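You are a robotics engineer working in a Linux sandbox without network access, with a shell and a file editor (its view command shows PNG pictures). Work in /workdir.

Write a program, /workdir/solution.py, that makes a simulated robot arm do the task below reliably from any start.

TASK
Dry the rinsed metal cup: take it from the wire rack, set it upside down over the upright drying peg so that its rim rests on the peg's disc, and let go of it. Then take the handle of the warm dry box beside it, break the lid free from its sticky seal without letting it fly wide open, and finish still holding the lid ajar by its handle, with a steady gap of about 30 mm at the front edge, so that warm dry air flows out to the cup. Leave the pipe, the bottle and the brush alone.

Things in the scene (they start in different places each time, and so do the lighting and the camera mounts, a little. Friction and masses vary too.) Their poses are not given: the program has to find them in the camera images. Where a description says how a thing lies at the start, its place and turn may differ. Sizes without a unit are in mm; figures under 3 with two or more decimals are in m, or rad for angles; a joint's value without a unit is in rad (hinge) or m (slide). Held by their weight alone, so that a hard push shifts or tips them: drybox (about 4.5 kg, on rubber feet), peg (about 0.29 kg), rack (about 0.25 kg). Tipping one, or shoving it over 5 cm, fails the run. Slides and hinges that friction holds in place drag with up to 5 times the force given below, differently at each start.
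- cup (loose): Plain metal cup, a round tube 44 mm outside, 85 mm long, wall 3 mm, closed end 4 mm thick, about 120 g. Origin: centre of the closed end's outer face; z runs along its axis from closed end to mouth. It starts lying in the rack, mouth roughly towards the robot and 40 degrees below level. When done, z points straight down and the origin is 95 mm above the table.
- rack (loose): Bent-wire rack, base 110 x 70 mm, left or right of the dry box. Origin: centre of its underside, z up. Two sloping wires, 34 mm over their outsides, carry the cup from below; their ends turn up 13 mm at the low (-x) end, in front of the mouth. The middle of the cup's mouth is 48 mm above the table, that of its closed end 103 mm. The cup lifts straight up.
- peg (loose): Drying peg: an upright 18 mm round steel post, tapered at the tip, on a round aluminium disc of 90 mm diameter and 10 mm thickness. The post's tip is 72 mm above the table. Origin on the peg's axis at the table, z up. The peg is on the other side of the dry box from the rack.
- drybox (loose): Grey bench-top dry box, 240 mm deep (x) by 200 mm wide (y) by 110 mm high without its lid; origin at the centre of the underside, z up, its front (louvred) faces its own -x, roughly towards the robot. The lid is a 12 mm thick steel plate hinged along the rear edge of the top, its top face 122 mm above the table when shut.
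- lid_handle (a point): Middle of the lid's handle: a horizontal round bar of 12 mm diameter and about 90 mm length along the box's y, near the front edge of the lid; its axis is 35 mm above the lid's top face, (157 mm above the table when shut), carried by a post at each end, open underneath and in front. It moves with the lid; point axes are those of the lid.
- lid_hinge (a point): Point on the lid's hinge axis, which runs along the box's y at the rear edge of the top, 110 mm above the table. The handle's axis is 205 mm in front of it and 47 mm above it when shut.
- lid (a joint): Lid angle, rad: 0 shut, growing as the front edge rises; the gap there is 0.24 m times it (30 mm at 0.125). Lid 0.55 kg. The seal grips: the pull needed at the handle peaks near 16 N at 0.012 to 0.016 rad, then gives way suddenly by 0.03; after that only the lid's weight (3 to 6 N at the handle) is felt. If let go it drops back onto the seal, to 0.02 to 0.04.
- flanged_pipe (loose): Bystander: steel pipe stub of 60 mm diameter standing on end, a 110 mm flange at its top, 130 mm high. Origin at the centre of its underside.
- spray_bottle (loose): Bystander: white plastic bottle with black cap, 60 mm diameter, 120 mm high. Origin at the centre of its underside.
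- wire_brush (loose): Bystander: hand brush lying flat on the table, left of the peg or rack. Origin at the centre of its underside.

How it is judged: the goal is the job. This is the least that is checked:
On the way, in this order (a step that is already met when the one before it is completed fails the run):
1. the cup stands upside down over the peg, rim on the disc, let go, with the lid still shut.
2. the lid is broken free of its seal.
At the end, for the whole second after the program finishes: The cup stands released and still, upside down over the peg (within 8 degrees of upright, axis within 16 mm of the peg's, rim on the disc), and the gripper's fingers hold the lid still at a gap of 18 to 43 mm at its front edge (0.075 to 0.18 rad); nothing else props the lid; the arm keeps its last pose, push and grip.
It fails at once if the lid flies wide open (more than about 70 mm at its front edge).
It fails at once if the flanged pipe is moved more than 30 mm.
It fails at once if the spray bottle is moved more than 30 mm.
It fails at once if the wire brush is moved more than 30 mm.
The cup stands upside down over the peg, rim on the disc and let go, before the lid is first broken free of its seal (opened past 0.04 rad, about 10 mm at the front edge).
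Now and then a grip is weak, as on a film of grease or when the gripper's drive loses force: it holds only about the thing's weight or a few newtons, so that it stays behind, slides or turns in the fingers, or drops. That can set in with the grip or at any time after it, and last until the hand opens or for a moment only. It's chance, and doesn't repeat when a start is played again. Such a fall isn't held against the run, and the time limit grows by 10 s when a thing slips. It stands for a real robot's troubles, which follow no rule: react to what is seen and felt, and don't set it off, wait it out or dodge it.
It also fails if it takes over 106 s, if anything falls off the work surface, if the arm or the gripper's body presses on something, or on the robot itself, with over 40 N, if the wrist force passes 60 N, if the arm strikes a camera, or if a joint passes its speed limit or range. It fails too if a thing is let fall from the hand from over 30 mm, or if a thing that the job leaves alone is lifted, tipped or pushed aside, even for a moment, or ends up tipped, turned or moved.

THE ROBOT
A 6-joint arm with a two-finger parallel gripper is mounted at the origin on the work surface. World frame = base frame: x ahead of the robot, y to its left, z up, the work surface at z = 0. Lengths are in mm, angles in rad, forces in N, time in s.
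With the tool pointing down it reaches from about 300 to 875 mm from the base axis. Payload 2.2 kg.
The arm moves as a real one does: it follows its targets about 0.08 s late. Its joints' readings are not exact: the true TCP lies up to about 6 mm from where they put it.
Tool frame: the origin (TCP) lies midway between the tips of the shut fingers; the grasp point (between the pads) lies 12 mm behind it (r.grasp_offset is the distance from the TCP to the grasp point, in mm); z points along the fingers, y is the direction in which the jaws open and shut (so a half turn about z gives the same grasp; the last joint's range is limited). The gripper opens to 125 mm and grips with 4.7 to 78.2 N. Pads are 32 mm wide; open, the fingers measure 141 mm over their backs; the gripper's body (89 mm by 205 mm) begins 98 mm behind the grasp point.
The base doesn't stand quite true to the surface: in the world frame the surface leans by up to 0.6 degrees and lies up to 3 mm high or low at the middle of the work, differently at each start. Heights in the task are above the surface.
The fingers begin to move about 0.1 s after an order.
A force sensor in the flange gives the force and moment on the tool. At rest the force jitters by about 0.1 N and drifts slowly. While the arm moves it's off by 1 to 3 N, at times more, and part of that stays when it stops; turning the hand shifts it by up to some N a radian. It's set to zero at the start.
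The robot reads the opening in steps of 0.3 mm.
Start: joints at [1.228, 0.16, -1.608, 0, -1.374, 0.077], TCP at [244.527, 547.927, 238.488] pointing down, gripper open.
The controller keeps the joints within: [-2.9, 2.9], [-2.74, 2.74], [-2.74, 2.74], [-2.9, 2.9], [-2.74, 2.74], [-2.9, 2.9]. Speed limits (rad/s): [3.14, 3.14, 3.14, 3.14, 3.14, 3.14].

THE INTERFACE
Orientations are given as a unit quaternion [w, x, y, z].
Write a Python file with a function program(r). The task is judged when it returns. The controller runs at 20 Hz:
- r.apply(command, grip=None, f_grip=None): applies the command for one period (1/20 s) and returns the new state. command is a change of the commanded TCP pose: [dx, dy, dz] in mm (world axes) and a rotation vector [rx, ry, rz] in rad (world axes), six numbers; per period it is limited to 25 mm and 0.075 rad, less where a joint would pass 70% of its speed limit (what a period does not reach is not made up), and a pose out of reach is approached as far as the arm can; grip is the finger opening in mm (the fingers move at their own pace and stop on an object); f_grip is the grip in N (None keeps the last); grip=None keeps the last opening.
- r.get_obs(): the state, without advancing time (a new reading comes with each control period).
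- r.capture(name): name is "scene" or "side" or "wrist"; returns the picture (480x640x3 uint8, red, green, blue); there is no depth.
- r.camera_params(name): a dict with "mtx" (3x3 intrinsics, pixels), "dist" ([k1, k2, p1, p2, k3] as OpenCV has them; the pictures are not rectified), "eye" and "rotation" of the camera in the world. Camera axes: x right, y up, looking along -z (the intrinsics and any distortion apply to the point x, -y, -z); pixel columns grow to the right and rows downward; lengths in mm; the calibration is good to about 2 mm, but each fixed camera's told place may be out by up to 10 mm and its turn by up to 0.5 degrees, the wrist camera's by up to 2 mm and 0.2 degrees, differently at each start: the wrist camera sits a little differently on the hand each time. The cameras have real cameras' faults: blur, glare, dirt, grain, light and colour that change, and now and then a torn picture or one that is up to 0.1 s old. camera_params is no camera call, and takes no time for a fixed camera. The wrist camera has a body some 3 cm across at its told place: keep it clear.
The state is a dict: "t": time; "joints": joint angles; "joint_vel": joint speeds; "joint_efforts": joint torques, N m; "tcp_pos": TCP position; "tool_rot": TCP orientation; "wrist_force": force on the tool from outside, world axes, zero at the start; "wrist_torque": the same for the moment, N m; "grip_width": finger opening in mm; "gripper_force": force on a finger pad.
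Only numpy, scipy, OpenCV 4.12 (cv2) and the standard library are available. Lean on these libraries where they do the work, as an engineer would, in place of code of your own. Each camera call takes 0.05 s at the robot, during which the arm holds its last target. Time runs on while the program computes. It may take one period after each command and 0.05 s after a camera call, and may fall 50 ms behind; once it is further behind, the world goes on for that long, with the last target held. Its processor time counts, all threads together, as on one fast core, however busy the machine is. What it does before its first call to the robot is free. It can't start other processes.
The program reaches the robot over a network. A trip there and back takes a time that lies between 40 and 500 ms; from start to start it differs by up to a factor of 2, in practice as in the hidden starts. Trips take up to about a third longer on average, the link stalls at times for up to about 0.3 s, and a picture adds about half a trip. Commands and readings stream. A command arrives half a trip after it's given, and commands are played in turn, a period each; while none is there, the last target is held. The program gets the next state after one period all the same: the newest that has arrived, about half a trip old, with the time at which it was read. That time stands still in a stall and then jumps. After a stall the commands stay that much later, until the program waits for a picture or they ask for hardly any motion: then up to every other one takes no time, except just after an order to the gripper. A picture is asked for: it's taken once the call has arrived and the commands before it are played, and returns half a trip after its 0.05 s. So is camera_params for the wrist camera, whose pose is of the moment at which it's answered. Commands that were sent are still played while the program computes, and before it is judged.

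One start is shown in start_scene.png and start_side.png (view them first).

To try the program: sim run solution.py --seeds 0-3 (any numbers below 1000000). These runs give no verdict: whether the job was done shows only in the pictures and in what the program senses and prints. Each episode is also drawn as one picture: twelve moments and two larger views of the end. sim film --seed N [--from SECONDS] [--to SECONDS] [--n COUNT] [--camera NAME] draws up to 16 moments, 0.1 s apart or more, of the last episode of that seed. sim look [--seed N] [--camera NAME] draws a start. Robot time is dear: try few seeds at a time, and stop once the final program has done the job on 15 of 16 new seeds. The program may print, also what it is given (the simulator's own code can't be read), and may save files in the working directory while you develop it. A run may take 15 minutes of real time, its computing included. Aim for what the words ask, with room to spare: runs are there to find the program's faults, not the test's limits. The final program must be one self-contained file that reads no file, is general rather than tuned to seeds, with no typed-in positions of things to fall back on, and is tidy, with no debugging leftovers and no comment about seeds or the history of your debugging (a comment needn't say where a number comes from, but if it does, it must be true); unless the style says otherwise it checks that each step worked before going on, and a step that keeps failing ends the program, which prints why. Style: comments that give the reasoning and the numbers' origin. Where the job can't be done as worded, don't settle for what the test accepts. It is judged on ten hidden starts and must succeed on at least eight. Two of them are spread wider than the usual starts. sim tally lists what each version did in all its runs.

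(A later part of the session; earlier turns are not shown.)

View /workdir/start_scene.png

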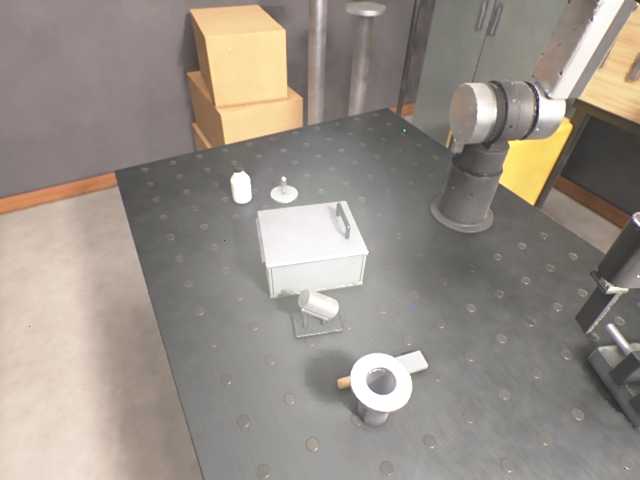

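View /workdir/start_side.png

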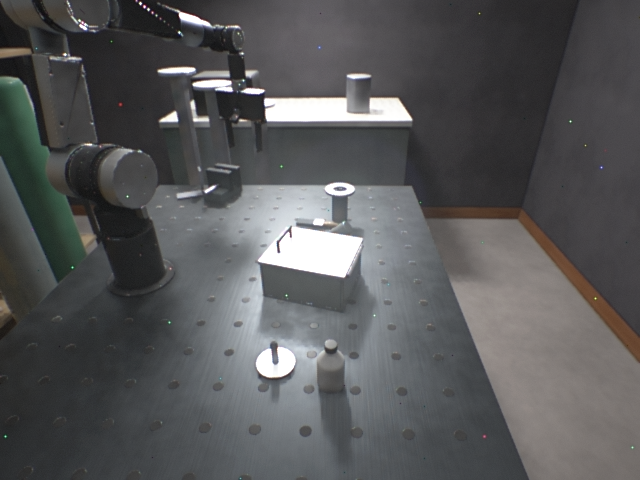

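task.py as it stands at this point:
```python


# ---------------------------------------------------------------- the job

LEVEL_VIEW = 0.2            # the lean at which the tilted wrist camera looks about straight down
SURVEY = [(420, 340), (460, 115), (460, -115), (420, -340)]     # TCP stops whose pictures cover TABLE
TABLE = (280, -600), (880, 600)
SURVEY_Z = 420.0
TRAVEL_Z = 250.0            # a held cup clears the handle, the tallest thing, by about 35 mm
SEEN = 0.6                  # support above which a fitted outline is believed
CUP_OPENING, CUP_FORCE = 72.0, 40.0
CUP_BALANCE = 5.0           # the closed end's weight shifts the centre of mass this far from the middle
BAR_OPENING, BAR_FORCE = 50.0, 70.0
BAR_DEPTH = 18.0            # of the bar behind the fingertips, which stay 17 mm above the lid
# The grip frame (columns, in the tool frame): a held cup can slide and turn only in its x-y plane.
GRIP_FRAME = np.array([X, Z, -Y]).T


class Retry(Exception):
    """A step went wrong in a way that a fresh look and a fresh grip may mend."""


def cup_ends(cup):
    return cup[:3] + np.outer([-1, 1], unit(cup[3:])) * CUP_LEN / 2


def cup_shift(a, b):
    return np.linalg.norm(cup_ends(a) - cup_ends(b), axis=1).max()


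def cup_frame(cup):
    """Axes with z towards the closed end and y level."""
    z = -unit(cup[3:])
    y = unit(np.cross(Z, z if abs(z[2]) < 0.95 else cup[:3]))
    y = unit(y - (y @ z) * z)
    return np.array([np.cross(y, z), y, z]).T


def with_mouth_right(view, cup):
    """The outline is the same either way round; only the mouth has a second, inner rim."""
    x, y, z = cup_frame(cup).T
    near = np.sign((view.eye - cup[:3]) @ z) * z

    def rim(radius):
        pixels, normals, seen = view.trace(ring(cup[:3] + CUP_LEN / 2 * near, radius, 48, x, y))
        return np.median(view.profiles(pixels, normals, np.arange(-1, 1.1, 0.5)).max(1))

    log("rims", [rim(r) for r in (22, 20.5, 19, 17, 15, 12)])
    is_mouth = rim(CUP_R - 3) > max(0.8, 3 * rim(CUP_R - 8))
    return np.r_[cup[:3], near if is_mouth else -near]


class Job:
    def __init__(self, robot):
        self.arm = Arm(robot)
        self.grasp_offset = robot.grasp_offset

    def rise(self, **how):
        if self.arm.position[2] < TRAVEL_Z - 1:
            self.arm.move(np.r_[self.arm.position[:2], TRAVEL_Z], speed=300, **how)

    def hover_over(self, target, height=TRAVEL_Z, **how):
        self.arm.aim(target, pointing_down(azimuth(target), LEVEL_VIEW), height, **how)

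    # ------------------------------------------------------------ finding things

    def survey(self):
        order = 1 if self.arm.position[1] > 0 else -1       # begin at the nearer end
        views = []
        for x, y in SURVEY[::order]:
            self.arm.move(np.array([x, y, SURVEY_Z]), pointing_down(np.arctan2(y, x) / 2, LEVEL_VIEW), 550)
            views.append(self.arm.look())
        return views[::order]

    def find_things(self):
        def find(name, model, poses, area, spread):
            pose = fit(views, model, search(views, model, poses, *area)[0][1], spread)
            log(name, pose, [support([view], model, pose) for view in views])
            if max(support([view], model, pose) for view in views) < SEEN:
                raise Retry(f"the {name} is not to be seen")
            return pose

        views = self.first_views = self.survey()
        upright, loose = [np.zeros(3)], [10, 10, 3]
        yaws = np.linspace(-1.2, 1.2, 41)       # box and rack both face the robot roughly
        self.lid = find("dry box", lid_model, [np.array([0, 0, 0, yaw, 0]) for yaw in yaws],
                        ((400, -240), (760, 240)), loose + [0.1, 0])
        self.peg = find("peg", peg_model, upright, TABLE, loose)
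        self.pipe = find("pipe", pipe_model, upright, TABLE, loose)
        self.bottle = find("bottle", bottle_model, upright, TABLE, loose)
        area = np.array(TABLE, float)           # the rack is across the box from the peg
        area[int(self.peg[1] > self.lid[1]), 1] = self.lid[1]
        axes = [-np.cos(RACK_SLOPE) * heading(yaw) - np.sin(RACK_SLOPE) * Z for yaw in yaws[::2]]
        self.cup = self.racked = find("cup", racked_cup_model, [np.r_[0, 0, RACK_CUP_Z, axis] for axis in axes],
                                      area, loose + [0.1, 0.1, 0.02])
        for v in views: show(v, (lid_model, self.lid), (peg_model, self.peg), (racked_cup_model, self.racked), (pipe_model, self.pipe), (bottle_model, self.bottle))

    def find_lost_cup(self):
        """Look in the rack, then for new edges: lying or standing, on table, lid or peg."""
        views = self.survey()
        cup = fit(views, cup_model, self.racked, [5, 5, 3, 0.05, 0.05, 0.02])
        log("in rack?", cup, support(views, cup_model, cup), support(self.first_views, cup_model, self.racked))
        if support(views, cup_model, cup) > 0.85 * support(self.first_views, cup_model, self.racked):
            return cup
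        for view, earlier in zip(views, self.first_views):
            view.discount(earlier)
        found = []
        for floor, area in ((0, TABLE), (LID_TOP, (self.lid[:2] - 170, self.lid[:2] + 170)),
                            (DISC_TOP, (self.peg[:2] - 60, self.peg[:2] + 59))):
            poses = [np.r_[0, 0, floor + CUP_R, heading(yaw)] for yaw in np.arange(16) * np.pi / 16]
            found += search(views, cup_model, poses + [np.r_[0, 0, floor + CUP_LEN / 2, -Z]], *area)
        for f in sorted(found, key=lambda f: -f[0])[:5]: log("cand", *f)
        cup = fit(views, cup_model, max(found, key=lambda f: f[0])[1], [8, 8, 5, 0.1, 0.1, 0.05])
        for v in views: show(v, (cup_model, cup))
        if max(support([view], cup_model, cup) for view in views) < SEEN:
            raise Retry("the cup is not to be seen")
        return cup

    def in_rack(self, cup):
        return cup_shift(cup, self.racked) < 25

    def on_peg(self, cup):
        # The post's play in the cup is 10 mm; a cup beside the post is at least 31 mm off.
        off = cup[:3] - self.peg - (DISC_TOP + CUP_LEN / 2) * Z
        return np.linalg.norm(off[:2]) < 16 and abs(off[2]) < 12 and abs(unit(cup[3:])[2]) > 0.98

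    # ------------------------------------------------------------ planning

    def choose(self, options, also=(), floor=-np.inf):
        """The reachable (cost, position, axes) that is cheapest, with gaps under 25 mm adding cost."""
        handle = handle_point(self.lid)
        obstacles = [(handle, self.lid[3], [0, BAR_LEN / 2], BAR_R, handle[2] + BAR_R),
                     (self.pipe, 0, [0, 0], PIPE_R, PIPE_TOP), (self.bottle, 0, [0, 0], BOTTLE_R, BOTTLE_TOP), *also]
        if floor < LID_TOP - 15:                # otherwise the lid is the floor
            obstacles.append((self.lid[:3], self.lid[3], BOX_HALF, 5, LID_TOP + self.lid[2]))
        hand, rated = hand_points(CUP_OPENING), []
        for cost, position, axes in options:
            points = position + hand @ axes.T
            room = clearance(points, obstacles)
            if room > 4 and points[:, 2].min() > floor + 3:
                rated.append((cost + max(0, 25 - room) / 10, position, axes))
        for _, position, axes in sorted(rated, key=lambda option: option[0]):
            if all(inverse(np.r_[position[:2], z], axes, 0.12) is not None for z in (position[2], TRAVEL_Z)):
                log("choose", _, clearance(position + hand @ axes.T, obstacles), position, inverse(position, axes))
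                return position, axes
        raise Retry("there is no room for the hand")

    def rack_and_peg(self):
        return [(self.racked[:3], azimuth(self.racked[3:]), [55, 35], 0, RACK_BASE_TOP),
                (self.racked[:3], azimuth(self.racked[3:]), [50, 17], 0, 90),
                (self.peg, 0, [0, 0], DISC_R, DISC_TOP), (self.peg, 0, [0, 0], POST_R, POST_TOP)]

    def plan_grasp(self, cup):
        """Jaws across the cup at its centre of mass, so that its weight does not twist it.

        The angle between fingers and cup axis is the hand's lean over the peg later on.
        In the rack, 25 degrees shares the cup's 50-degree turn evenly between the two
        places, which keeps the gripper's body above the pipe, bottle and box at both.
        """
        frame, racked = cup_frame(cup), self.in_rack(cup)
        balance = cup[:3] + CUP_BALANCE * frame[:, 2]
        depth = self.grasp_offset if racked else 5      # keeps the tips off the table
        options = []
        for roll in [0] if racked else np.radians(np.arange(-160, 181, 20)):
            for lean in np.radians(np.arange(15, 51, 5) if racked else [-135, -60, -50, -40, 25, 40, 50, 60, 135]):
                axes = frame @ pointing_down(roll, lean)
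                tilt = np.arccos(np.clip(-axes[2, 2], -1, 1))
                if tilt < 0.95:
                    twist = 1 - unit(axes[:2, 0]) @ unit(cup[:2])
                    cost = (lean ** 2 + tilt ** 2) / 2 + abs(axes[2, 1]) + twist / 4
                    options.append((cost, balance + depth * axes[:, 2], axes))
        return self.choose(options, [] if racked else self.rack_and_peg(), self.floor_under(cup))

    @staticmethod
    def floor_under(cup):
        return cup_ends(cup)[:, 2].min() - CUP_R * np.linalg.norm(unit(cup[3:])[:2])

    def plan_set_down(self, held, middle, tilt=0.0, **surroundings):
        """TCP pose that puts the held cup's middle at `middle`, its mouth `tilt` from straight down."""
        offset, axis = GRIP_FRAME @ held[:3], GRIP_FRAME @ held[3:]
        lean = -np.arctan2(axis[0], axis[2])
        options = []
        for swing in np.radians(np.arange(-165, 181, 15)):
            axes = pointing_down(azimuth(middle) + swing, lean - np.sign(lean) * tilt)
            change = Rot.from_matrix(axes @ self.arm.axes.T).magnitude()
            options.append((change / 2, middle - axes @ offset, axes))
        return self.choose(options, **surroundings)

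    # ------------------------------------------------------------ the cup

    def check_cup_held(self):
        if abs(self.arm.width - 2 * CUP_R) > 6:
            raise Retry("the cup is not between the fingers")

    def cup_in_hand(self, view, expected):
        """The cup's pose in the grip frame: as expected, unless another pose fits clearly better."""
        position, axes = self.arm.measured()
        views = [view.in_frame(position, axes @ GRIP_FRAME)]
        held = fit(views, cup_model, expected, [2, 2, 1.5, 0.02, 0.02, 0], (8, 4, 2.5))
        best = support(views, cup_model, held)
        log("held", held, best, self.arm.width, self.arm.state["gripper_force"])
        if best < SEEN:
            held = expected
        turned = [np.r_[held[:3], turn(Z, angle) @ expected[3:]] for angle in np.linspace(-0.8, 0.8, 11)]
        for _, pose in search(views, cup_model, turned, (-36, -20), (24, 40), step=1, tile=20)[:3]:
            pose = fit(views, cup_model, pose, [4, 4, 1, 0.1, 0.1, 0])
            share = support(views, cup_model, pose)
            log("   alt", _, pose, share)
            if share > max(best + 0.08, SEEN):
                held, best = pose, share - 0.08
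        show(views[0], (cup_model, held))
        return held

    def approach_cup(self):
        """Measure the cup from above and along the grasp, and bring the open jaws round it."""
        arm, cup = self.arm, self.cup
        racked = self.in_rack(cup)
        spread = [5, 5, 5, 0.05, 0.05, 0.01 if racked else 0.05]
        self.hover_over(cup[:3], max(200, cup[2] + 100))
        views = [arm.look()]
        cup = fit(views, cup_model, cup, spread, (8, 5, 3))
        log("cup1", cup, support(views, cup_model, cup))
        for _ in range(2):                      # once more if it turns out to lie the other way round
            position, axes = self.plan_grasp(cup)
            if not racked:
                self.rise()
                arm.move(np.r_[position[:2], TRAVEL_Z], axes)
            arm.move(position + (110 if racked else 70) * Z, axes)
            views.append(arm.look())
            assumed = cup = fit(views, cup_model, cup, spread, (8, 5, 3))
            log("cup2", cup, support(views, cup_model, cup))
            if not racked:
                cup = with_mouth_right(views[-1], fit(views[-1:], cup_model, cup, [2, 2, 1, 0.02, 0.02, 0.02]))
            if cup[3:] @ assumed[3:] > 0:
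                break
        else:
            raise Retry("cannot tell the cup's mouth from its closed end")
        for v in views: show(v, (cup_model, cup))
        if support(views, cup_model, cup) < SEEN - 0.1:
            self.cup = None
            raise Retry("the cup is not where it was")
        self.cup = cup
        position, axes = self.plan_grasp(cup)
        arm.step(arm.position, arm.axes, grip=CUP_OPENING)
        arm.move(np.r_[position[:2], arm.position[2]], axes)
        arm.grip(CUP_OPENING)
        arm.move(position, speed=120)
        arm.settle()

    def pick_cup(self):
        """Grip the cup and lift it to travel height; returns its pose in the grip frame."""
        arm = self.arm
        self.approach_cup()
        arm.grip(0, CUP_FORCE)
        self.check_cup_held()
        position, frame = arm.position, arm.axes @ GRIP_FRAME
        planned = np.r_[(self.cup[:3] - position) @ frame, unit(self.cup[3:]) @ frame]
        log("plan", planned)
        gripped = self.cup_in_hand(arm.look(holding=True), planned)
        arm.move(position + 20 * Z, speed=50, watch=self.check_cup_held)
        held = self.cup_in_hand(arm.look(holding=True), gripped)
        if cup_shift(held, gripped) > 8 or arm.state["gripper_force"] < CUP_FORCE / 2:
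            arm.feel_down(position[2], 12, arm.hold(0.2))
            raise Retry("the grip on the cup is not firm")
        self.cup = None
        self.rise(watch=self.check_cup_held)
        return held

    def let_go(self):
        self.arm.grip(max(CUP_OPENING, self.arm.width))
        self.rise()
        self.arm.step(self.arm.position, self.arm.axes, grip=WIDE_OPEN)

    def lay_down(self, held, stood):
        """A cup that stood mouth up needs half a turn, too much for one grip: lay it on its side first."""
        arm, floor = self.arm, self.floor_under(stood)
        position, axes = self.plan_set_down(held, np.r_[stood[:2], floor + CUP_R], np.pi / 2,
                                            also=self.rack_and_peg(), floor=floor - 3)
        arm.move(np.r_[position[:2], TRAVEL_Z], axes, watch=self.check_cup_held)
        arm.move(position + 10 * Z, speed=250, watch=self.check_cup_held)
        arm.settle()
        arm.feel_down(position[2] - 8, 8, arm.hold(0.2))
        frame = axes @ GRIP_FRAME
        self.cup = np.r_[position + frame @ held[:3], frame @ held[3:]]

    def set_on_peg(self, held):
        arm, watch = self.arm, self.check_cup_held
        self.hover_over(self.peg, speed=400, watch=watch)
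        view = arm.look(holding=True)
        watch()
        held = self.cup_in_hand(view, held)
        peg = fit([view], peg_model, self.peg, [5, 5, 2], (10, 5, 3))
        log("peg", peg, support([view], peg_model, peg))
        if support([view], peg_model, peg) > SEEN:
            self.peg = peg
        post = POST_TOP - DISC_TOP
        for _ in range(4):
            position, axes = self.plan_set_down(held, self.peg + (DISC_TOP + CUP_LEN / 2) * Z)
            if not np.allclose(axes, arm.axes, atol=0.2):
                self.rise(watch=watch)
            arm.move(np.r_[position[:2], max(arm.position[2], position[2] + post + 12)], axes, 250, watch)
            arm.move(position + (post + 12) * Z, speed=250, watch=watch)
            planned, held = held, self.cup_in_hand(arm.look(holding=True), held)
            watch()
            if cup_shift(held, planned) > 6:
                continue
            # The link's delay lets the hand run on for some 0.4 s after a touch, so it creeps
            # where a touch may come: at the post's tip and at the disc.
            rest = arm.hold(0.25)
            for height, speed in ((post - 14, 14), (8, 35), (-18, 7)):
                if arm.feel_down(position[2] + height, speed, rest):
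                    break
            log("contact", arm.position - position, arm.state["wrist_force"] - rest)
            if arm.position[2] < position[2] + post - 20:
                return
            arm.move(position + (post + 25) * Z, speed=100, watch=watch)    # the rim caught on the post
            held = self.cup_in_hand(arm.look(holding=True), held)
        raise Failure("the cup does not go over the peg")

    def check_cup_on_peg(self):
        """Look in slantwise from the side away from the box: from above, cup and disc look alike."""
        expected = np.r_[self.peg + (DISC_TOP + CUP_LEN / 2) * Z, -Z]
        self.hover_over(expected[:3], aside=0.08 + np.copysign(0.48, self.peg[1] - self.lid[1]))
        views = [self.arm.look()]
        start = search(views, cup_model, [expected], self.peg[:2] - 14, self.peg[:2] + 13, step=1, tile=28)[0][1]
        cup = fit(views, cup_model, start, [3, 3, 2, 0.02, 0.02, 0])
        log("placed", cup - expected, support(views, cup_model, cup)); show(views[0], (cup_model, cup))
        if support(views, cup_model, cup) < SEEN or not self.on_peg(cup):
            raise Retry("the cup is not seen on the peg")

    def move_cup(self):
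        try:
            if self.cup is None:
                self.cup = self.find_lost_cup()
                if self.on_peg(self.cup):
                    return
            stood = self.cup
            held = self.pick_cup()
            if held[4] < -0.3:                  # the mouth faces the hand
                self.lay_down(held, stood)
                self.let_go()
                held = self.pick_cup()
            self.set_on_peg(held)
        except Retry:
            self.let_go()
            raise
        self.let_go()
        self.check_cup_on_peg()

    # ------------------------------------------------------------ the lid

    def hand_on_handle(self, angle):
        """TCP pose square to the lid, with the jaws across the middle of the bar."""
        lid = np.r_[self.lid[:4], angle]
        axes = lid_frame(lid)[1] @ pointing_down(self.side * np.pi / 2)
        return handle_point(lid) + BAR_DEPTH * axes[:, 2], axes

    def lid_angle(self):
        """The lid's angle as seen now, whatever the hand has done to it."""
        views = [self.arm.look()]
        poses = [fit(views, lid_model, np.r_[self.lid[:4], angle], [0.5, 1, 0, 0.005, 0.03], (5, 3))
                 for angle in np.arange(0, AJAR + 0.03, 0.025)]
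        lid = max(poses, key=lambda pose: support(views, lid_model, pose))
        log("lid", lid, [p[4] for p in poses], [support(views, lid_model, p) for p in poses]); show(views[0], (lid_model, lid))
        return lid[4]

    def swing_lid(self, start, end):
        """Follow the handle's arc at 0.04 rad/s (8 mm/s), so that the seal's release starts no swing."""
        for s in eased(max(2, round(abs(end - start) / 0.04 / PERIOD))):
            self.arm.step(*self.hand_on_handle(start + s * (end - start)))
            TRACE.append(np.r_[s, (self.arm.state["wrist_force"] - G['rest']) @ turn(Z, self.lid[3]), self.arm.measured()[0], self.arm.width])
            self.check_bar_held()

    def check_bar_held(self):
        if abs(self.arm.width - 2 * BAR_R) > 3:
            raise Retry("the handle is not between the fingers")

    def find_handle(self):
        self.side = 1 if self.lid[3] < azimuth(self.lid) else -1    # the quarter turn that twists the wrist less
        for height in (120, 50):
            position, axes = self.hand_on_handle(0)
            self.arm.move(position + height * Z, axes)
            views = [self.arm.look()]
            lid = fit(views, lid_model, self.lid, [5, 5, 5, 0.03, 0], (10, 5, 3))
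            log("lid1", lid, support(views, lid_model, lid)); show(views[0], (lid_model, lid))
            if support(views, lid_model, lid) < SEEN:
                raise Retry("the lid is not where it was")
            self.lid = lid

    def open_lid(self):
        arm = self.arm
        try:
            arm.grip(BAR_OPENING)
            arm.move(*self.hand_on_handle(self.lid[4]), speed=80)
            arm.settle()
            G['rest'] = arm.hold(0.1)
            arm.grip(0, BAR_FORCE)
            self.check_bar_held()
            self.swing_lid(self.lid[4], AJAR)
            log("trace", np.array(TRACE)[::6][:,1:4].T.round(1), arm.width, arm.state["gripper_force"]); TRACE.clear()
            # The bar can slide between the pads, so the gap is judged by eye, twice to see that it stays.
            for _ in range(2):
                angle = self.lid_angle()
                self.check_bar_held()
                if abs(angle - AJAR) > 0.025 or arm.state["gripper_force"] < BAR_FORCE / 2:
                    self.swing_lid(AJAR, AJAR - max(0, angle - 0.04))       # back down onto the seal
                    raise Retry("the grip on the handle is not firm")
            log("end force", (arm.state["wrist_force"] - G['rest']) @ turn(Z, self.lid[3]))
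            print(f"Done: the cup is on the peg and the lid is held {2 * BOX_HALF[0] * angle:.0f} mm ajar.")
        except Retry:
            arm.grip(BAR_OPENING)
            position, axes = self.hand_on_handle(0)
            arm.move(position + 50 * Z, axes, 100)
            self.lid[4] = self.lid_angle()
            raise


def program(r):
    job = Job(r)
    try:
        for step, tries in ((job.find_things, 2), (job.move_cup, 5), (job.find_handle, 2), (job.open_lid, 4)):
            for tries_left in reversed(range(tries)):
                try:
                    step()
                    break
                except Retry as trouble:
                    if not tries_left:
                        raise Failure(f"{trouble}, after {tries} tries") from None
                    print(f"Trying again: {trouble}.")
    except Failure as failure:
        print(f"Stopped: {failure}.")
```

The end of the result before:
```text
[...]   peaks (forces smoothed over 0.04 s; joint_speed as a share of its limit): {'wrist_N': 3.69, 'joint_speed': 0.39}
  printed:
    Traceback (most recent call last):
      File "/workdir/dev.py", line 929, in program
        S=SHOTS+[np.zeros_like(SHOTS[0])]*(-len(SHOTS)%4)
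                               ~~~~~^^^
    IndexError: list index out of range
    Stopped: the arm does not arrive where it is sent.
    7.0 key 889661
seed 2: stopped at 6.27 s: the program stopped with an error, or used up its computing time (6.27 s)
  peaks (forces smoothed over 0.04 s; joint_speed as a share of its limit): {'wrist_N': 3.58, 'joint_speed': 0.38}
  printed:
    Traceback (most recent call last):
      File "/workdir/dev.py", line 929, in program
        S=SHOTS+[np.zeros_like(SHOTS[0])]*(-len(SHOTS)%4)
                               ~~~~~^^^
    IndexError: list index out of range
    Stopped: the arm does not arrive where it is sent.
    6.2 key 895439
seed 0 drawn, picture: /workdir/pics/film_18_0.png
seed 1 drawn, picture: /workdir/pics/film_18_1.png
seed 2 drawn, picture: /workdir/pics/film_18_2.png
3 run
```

```bash
cd /workdir; sed -i 's/LEVEL_VIEW), 550)/LEVEL_VIEW))/' task.py; sed -i 's/speed=450.0/speed=480.0/' base.py; cat base.py task.py devtail.py > dev.py; sim run dev.py --seeds 0-2
```

```text
seed 0: ran (73.38 s, 8.15 s of it while the program computed)
  peaks (forces smoothed over 0.04 s; joint_speed as a share of its limit): {'wrist_N': 12.98, 'joint_speed': 0.52}
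  printed:
    7.9 dry box [ 557.775 -106.391    4.262   -0.436    0.   ] [0.94  0.96  0.994 0.839]
    8.0 peg [ 436.97  -286.458    6.171] [0.    0.938 0.881 0.965]
    8.1 pipe [690.117 379.066   1.068] [0.994 0.991 0.    0.   ]
    8.2 bottle [ 573.887 -330.099    3.263] [0.    0.886 0.924 0.948]
    10.0 cup [551.068 308.893  79.071  -0.696   0.431  -0.641] [0.913 0.812 0.73  0.   ]
    12.7 cup1 [551.649 308.845  76.418  -0.697   0.416  -0.642] 0.893
    12.7 choose 0.354 30.966 [552.184 308.526  68.502] [ 0.432  0.536 -1.467  0.247 -1.314  0.886]
    14.7 cup2 [551.541 308.743  77.999  -0.684   0.41   -0.642] 0.876
    14.7 choose 0.331 26.762 [551.322 308.874  70.41 ] [ 0.398  0.584 -1.409  0.301 -1.383  0.846]
    17.9 plan [-2.5   -7.17   0.    -0.5    0.866  0.   ]
    18.3 held [-4.932 -2.548  0.096 -0.504  0.864  0.   ] 0.965 43.928 39.991
    18.3    alt 0.415 [ 0.922  0.881 -0.212 -0.347  0.945  0.   ] 0.899
    18.3    alt 0.314 [-0.048 -0.488 -0.109 -0.375  0.925  0.   ] 0.834
    18.3    alt 0.305 [-5.118 -1.73   0.138 -0.504  0.864  0.   ] 0.964
    19.5 held [-4.969 -1.951  0.12  -0.502  0.865  0.   ] 0.953 43.928 39.992
    19.6    alt 0.361 [ 0.245  1.377 -0.015 -0.358  0.933  0.   ] 0.917
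    19.6    alt 0.314 [-0.314  2.854 -0.128 -0.367  0.929  0.   ] 0.935
    19.6    alt 0.296 [-4.996 -1.782  0.146 -0.503  0.865  0.   ] 0.957
    23.4 held [-3.546 -6.452 -0.875 -0.493  0.868  0.   ] 0.925 43.928 39.992
    23.4    alt 0.425 [ 0.036 -3.209 -0.67  -0.394  0.917  0.   ] 0.792
    23.4    alt 0.409 [-1.245 -3.907 -0.731 -0.434  0.917  0.   ] 0.749
    23.4    alt 0.345 [ 6.132 -1.263 -0.679 -0.247  0.976  0.   ] 0.95
    23.4 peg [ 434.509 -286.024    6.677] 0.912
    23.5 choose 0.304 39.706 [ 440.82  -285.518   55.318] [-0.739 -0.143 -2.331  0.568 -0.616 -1.094]
    26.0 held [-3.507 -7.245 -0.868 -0.502  0.865  0.   ] 0.522 43.928 39.992
    26.1    alt 0.422 [ 0.997 -4.865 -0.925 -0.383  0.927  0.   ] 0.647
    26.1    alt 0.375 [ 0.803 -4.976 -0.881 -0.384  0.926  0.   ] 0.629
    26.1    alt 0.356 [ 7.184 -2.718 -0.766 -0.227  0.979  0.   ] 0.867
    26.1 choose 0.144 43.655 [ 428.18  -284.886   54.907] [-0.586 -0.033 -2.181  0.159 -0.802 -0.627]
    29.1 held [ 7.055 -1.839 -0.745 -0.235  0.977  0.   ] 0.528 43.928 39.991
    29.2    alt 0.343 [-0.27  -2.721 -0.318 -0.401  0.922  0.   ] 0.832
    29.2    alt 0.334 [-0.221 -1.999 -0.179 -0.392  0.926  0.   ] 0.85
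    29.2    alt 0.292 [ 6.622 -1.612 -0.677 -0.243  0.975  0.   ] 0.537
    29.2 choose 0.086 43.833 [ 435.501 -285.903   57.422] [-0.67  -0.116 -2.277  0.364 -0.679 -0.861]
    30.7 held [ 1.819 -2.304 -0.549 -0.347  0.927  0.   ] 0.899 43.928 39.991
    30.8    alt 0.451 [ 1.893 -2.543 -0.607 -0.348  0.933  0.   ] 0.899
    30.8    alt 0.441 [ 5.976 -1.118 -0.61  -0.249  0.975  0.   ] 0.875
    30.8    alt 0.427 [ 6.041 -1.259 -0.635 -0.248  0.976  0.   ] 0.877
    37.3 contact [ 0.     0.    -9.057] [-2.082  1.091 13.812]
    40.3 placed [-9.58  -1.227 -0.427  0.007  0.017  0.   ] 0.399
    Trying again: the cup is not seen on the peg.
    46.3 in rack? [554.394 311.985  64.347  -0.699   0.462  -0.639] 0.596 0.859
    47.9 cand 0.204 [ 436.  -356.    42.5   -0.    -0.    -1. ]
    47.9 cand 0.189 [ 430.509 -290.024   52.5     -0.      -0.      -1.   ]
    47.9 cand 0.142 [ 432.    -392.      22.      -0.195    0.981    0.   ]
    47.9 cand 0.137 [ 436.  -364.    42.5   -0.    -0.    -1. ]
    47.9 cand 0.126 [ 368. -364.   22.    1.    0.    0.]
    50.7 cup1 [ 431.986 -353.606   71.741    0.026    0.031   -0.998] 0.308
    50.7 choose 0.24 31.479 [ 433.053 -355.437   72.18 ] [-0.48  -0.108 -2.325 -0.352 -0.571  0.828]
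    53.1 cup2 [ 432.93  -354.971   63.555    0.013    0.058   -0.998] 0.396
    53.1 rims [0.515 0.317 0.203 0.145 0.145 0.191]
    Trying again: the cup is not where it was.
    59.8 in rack? [553.84  312.315  63.617  -0.701   0.461  -0.639] 0.613 0.859
    61.7 cand 0.19 [ 430.509 -290.024   52.5     -0.      -0.      -1.   ]
    61.7 cand 0.172 [ 436.  -356.    42.5   -0.    -0.    -1. ]
    61.7 cand 0.162 [ 432.  -364.    42.5   -0.    -0.    -1. ]
    61.7 cand 0.129 [ 436.    -392.      22.      -0.195    0.981    0.   ]
    61.7 cand 0.124 [ 368. -364.   22.    1.    0.    0.]
    64.0 lid1 [ 559.664 -106.928    1.723   -0.434    0.   ] 0.996
    65.1 lid1 [ 559.483 -106.69     1.118   -0.434    0.   ] 0.994
    71.1 trace [[-3.1 -3.1 -1.2 -0.9 -2.7 -4.3 -4.5 -4.3 -5.  -5.1 -5.2]
     [-1.  -1.2 -2.7 -3.1 -2.9 -3.1 -3.3 -2.6 -3.1 -2.9 -3.4]
     [ 2.4  2.5 -0.1 -8.4 -3.2 -3.5 -3.1 -3.1 -2.4 -2.6 -2.9]] 10.982 70.003
    71.5 lid [ 559.221 -107.555    1.118   -0.445    0.12 ] [0.096 0.103 0.088 0.12  0.122 0.122 0.124] [0.89  0.928 0.844 0.987 0.983 0.984 0.983]
    71.9 lid [ 560.075 -106.405    1.118   -0.434    0.123] [0.107 0.106 0.085 0.122 0.122 0.123 0.124] [0.93  0.929 0.807 0.983 0.983 0.983 0.983]
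    71.9 end force [-5.253 -3.458 -2.521]
    Done: the cup is on the peg and the lid is held 30 mm ajar.
    71.9 key 878955
seed 1: ran (51.51 s, 3.98 s of it while the program computed)
  peaks (forces smoothed over 0.04 s; joint_speed as a share of its limit): {'wrist_N': 14.88, 'joint_speed': 0.34}
  printed:
    9.2 dry box [596.565  23.809   2.189  -0.145   0.   ] [0.971 0.991 0.992 0.797]
    9.3 peg [ 596.118 -199.596    1.916] [0.    0.954 0.991 0.998]
    9.4 pipe [689.398 370.967  -4.663] [0.978 0.995 0.    0.   ]
    9.5 bottle [ 644.467 -409.033    3.179] [0.    0.    0.79  0.939]
    10.9 cup [557.971 367.488  72.721  -0.728   0.167  -0.644] [0.825 0.771 0.    0.   ]
    14.2 cup1 [558.185 368.379  71.112  -0.746   0.164  -0.643] 0.84
    14.2 choose 0.296 27.947 [559.031 368.194  63.219] [ 0.545  0.647 -1.317  0.182 -1.372  0.708]
    16.4 cup2 [558.116 368.736  70.686  -0.76    0.164  -0.642] 0.873
    16.4 choose 0.298 26.844 [558.892 368.569  62.786] [ 0.543  0.655 -1.306  0.187 -1.382  0.701]
    19.8 plan [-2.868 -7.404  0.    -0.574  0.819  0.   ]
    20.4 held [-3.922 -6.597  1.481 -0.58   0.815  0.   ] 0.897 43.928 39.997
    20.5    alt 0.382 [ 7.911  1.579  2.271 -0.281  0.959  0.   ] 0.955
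    20.5    alt 0.351 [ 7.923  1.558  2.271 -0.28   0.959  0.   ] 0.954
    20.5    alt 0.27 [-4.032 -6.344  1.538 -0.58   0.814  0.   ] 0.897
    22.0 held [-3.857 -6.881  1.473 -0.58   0.815  0.   ] 0.927 43.928 39.997
    22.1    alt 0.392 [ 8.393  0.538  2.171 -0.277  0.961  0.   ] 0.982
    22.1    alt 0.357 [ 8.417  0.434  2.156 -0.278  0.96   0.   ] 0.981
    22.1    alt 0.302 [-3.86  -6.874  1.465 -0.58   0.815  0.   ] 0.927
    26.1 held [-3.927 -6.212  1.717 -0.582  0.814  0.   ] 0.841 43.928 39.998
    26.2    alt 0.404 [ 7.597  2.457  2.266 -0.284  0.958  0.   ] 0.995
    26.2    alt 0.39 [ 7.556  2.618  2.249 -0.283  0.958  0.   ] 0.996
    26.2    alt 0.318 [-3.976 -6.099  1.726 -0.582  0.814  0.   ] 0.841
    26.2 peg [ 596.938 -199.048   -2.174] 0.997
    26.2 choose 0.139 29.256 [ 588.829 -200.813   50.695] [-0.297  0.164 -2.001  0.104 -0.699 -0.308]
    28.7 held [ 7.446  3.601  2.548 -0.279  0.959  0.   ] 0.991 43.928 39.997
    28.8    alt 0.381 [ 7.059  4.877  2.574 -0.275  0.962  0.   ] 0.992
    28.8    alt 0.363 [ 7.436  3.341  2.593 -0.281  0.958  0.   ] 0.99
    28.8    alt 0.319 [11.717  6.948  2.785 -0.135  0.989  0.   ] 0.9
    34.6 contact [ 0.     0.    -4.288] [-2.386  0.615 12.131]
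    38.1 placed [-2.721 -4.665  4.018  0.013  0.112  0.   ] 0.704
    41.1 lid1 [596.095  21.631  -1.424  -0.147   0.   ] 0.99
    42.6 lid1 [595.988  21.339  -1.699  -0.146   0.   ] 0.987
    48.9 trace [[  1.6   2.5   5.3   6.6   7.3   6.4   6.4   6.    6.9   6.5   5.7]
     [ -0.1   0.1   1.3   0.7   1.3   1.2   0.8   1.4   1.3   1.    1.3]
     [ -0.2   0.1  -0.3  -5.1 -10.5  -6.1  -4.8  -5.1  -5.4  -5.2  -5.5]] 10.982 70.001
    49.4 lid [596.115  21.729  -1.699  -0.147   0.11 ] [-0.003  0.09   0.081  0.11   0.11   0.111  0.111] [0.618 0.929 0.802 0.975 0.975 0.975 0.975]
    50.0 lid [596.088  21.745  -1.699  -0.147   0.111] [-0.004  0.031  0.083  0.11   0.111  0.111  0.111] [0.62  0.732 0.885 0.974 0.974 0.973 0.974]
    50.0 end force [ 5.977  0.904 -5.398]
    Done: the cup is on the peg and the lid is held 27 mm ajar.
    50.0 key 889661
seed 2: ran (46.54 s, 4.44 s of it while the program computed)
  peaks (forces smoothed over 0.04 s; joint_speed as a share of its limit): {'wrist_N': 14.0, 'joint_speed': 0.36}
  printed:
    7.8 dry box [544.634 -94.712   0.26   -0.608   0.   ] [0.991 0.994 0.994 0.966]
    7.9 peg [ 535.778 -379.098    0.732] [0.    0.896 0.978 0.99 ]
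    7.9 pipe [602.174 399.218  -2.402] [0.997 0.782 0.    0.   ]
    8.1 bottle [ 670.024 -359.117    3.249] [0.    0.349 0.763 0.829]
    9.9 cup [596.288 257.66   75.679  -0.739   0.275  -0.642] [0.783 0.806 0.76  0.   ]
    12.5 cup1 [596.775 258.865  72.65   -0.74    0.27   -0.642] 0.853
    12.5 choose 0.265 38.822 [595.711 259.253  65.456] [ 0.315  0.765 -1.175  0.272 -1.566  0.613]
    14.4 cup2 [596.564 259.01   74.337  -0.738   0.276  -0.642] 0.887
    14.4 choose 0.267 38.674 [595.501 259.407  67.144] [ 0.314  0.761 -1.177  0.274 -1.566  0.619]
    17.6 plan [-2.113 -6.968  0.    -0.423  0.906  0.   ]
    18.0 held [-3.963 -4.281 -0.472 -0.413  0.909  0.   ] 0.966 43.928 39.994
    18.0    alt 0.314 [-4.06  -4.094 -0.466 -0.414  0.91   0.   ] 0.966
    18.0    alt 0.302 [ 1.061 -1.216 -0.43  -0.281  0.965  0.   ] 0.887
    18.0    alt 0.296 [ 1.543 -1.619 -0.412 -0.271  0.964  0.   ] 0.918
    19.2 held [-3.882 -4.539 -0.477 -0.411  0.91   0.   ] 0.936 43.928 39.993
    19.3    alt 0.318 [ 1.302  0.623 -0.323 -0.261  0.962  0.   ] 0.898
    19.3    alt 0.299 [-3.949 -4.337 -0.471 -0.412  0.909  0.   ] 0.937
    19.3    alt 0.286 [ 1.869 -1.381 -0.276 -0.259  0.964  0.   ] 0.889
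    23.2 held [-2.181 -3.102 -0.33  -0.358  0.911  0.   ] 0.993 43.928 39.993
    23.2    alt 0.377 [ 1.822 -2.01  -0.303 -0.267  0.963  0.   ] 0.991
    23.2    alt 0.362 [ 1.867 -2.018 -0.258 -0.267  0.962  0.   ] 0.991
    23.2    alt 0.358 [ 1.775 -1.812 -0.262 -0.267  0.964  0.   ] 0.992
    23.2 peg [ 536.141 -378.543   -3.812] 0.982
    23.2 choose 0.087 30.731 [ 538.918 -380.099   46.6  ] [-0.525  0.189 -2.026 -0.062 -0.554  0.136]
    25.5 held [-1.795 -4.637 -0.774 -0.36   0.91   0.   ] 0.97 43.928 39.993
    25.6    alt 0.403 [-3.353 -5.919 -0.881 -0.406  0.905  0.   ] 0.952
    25.6    alt 0.327 [-3.833 -4.673 -0.621 -0.408  0.9    0.   ] 0.935
    25.6    alt 0.292 [ 3.26  -1.645 -0.304 -0.221  0.957  0.   ] 0.88
    31.6 contact [ 0.     0.    -4.418] [-2.1    1.414 11.774]
    34.8 placed [-1.941  1.214 -2.855  0.011  0.017  0.   ] 0.959
    37.2 lid1 [546.413 -94.743  -2.07   -0.607   0.   ] 0.995
    38.5 lid1 [546.401 -94.353  -1.29   -0.606   0.   ] 0.991
    44.3 trace [[-4.  -4.4 -4.1 -4.6 -4.8 -6.6 -6.4 -6.2 -6.3 -6.2 -6.1]
     [-0.2  0.6  0.8  2.4  2.4  1.6  1.3  2.   1.8  2.4  1.8]
     [ 4.   3.5  0.9 -6.6 -7.9 -2.1 -1.7 -2.3 -1.3 -1.6 -1.9]] 10.982 69.994
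    44.7 lid [545.665 -94.91   -1.29   -0.616   0.108] [0.068 0.05  0.066 0.108 0.109 0.109 0.109] [0.698 0.677 0.698 0.985 0.961 0.961 0.961]
    45.1 lid [545.683 -94.988  -1.29   -0.616   0.109] [0.068 0.063 0.066 0.109 0.11  0.109 0.109] [0.697 0.68  0.697 0.985 0.961 0.961 0.961]
    45.1 end force [-6.373  1.79  -1.352]
    Done: the cup is on the peg and the lid is held 26 mm ajar.
    45.1 key 895439
seed 0 drawn, picture: /workdir/pics/film_21_0.png
seed 1 drawn, picture: /workdir/pics/film_21_1.png
seed 2 drawn, picture: /workdir/pics/film_21_2.png
3 run
```

View /workdir/d/878955.jpg

View /workdir/d/889661.jpg

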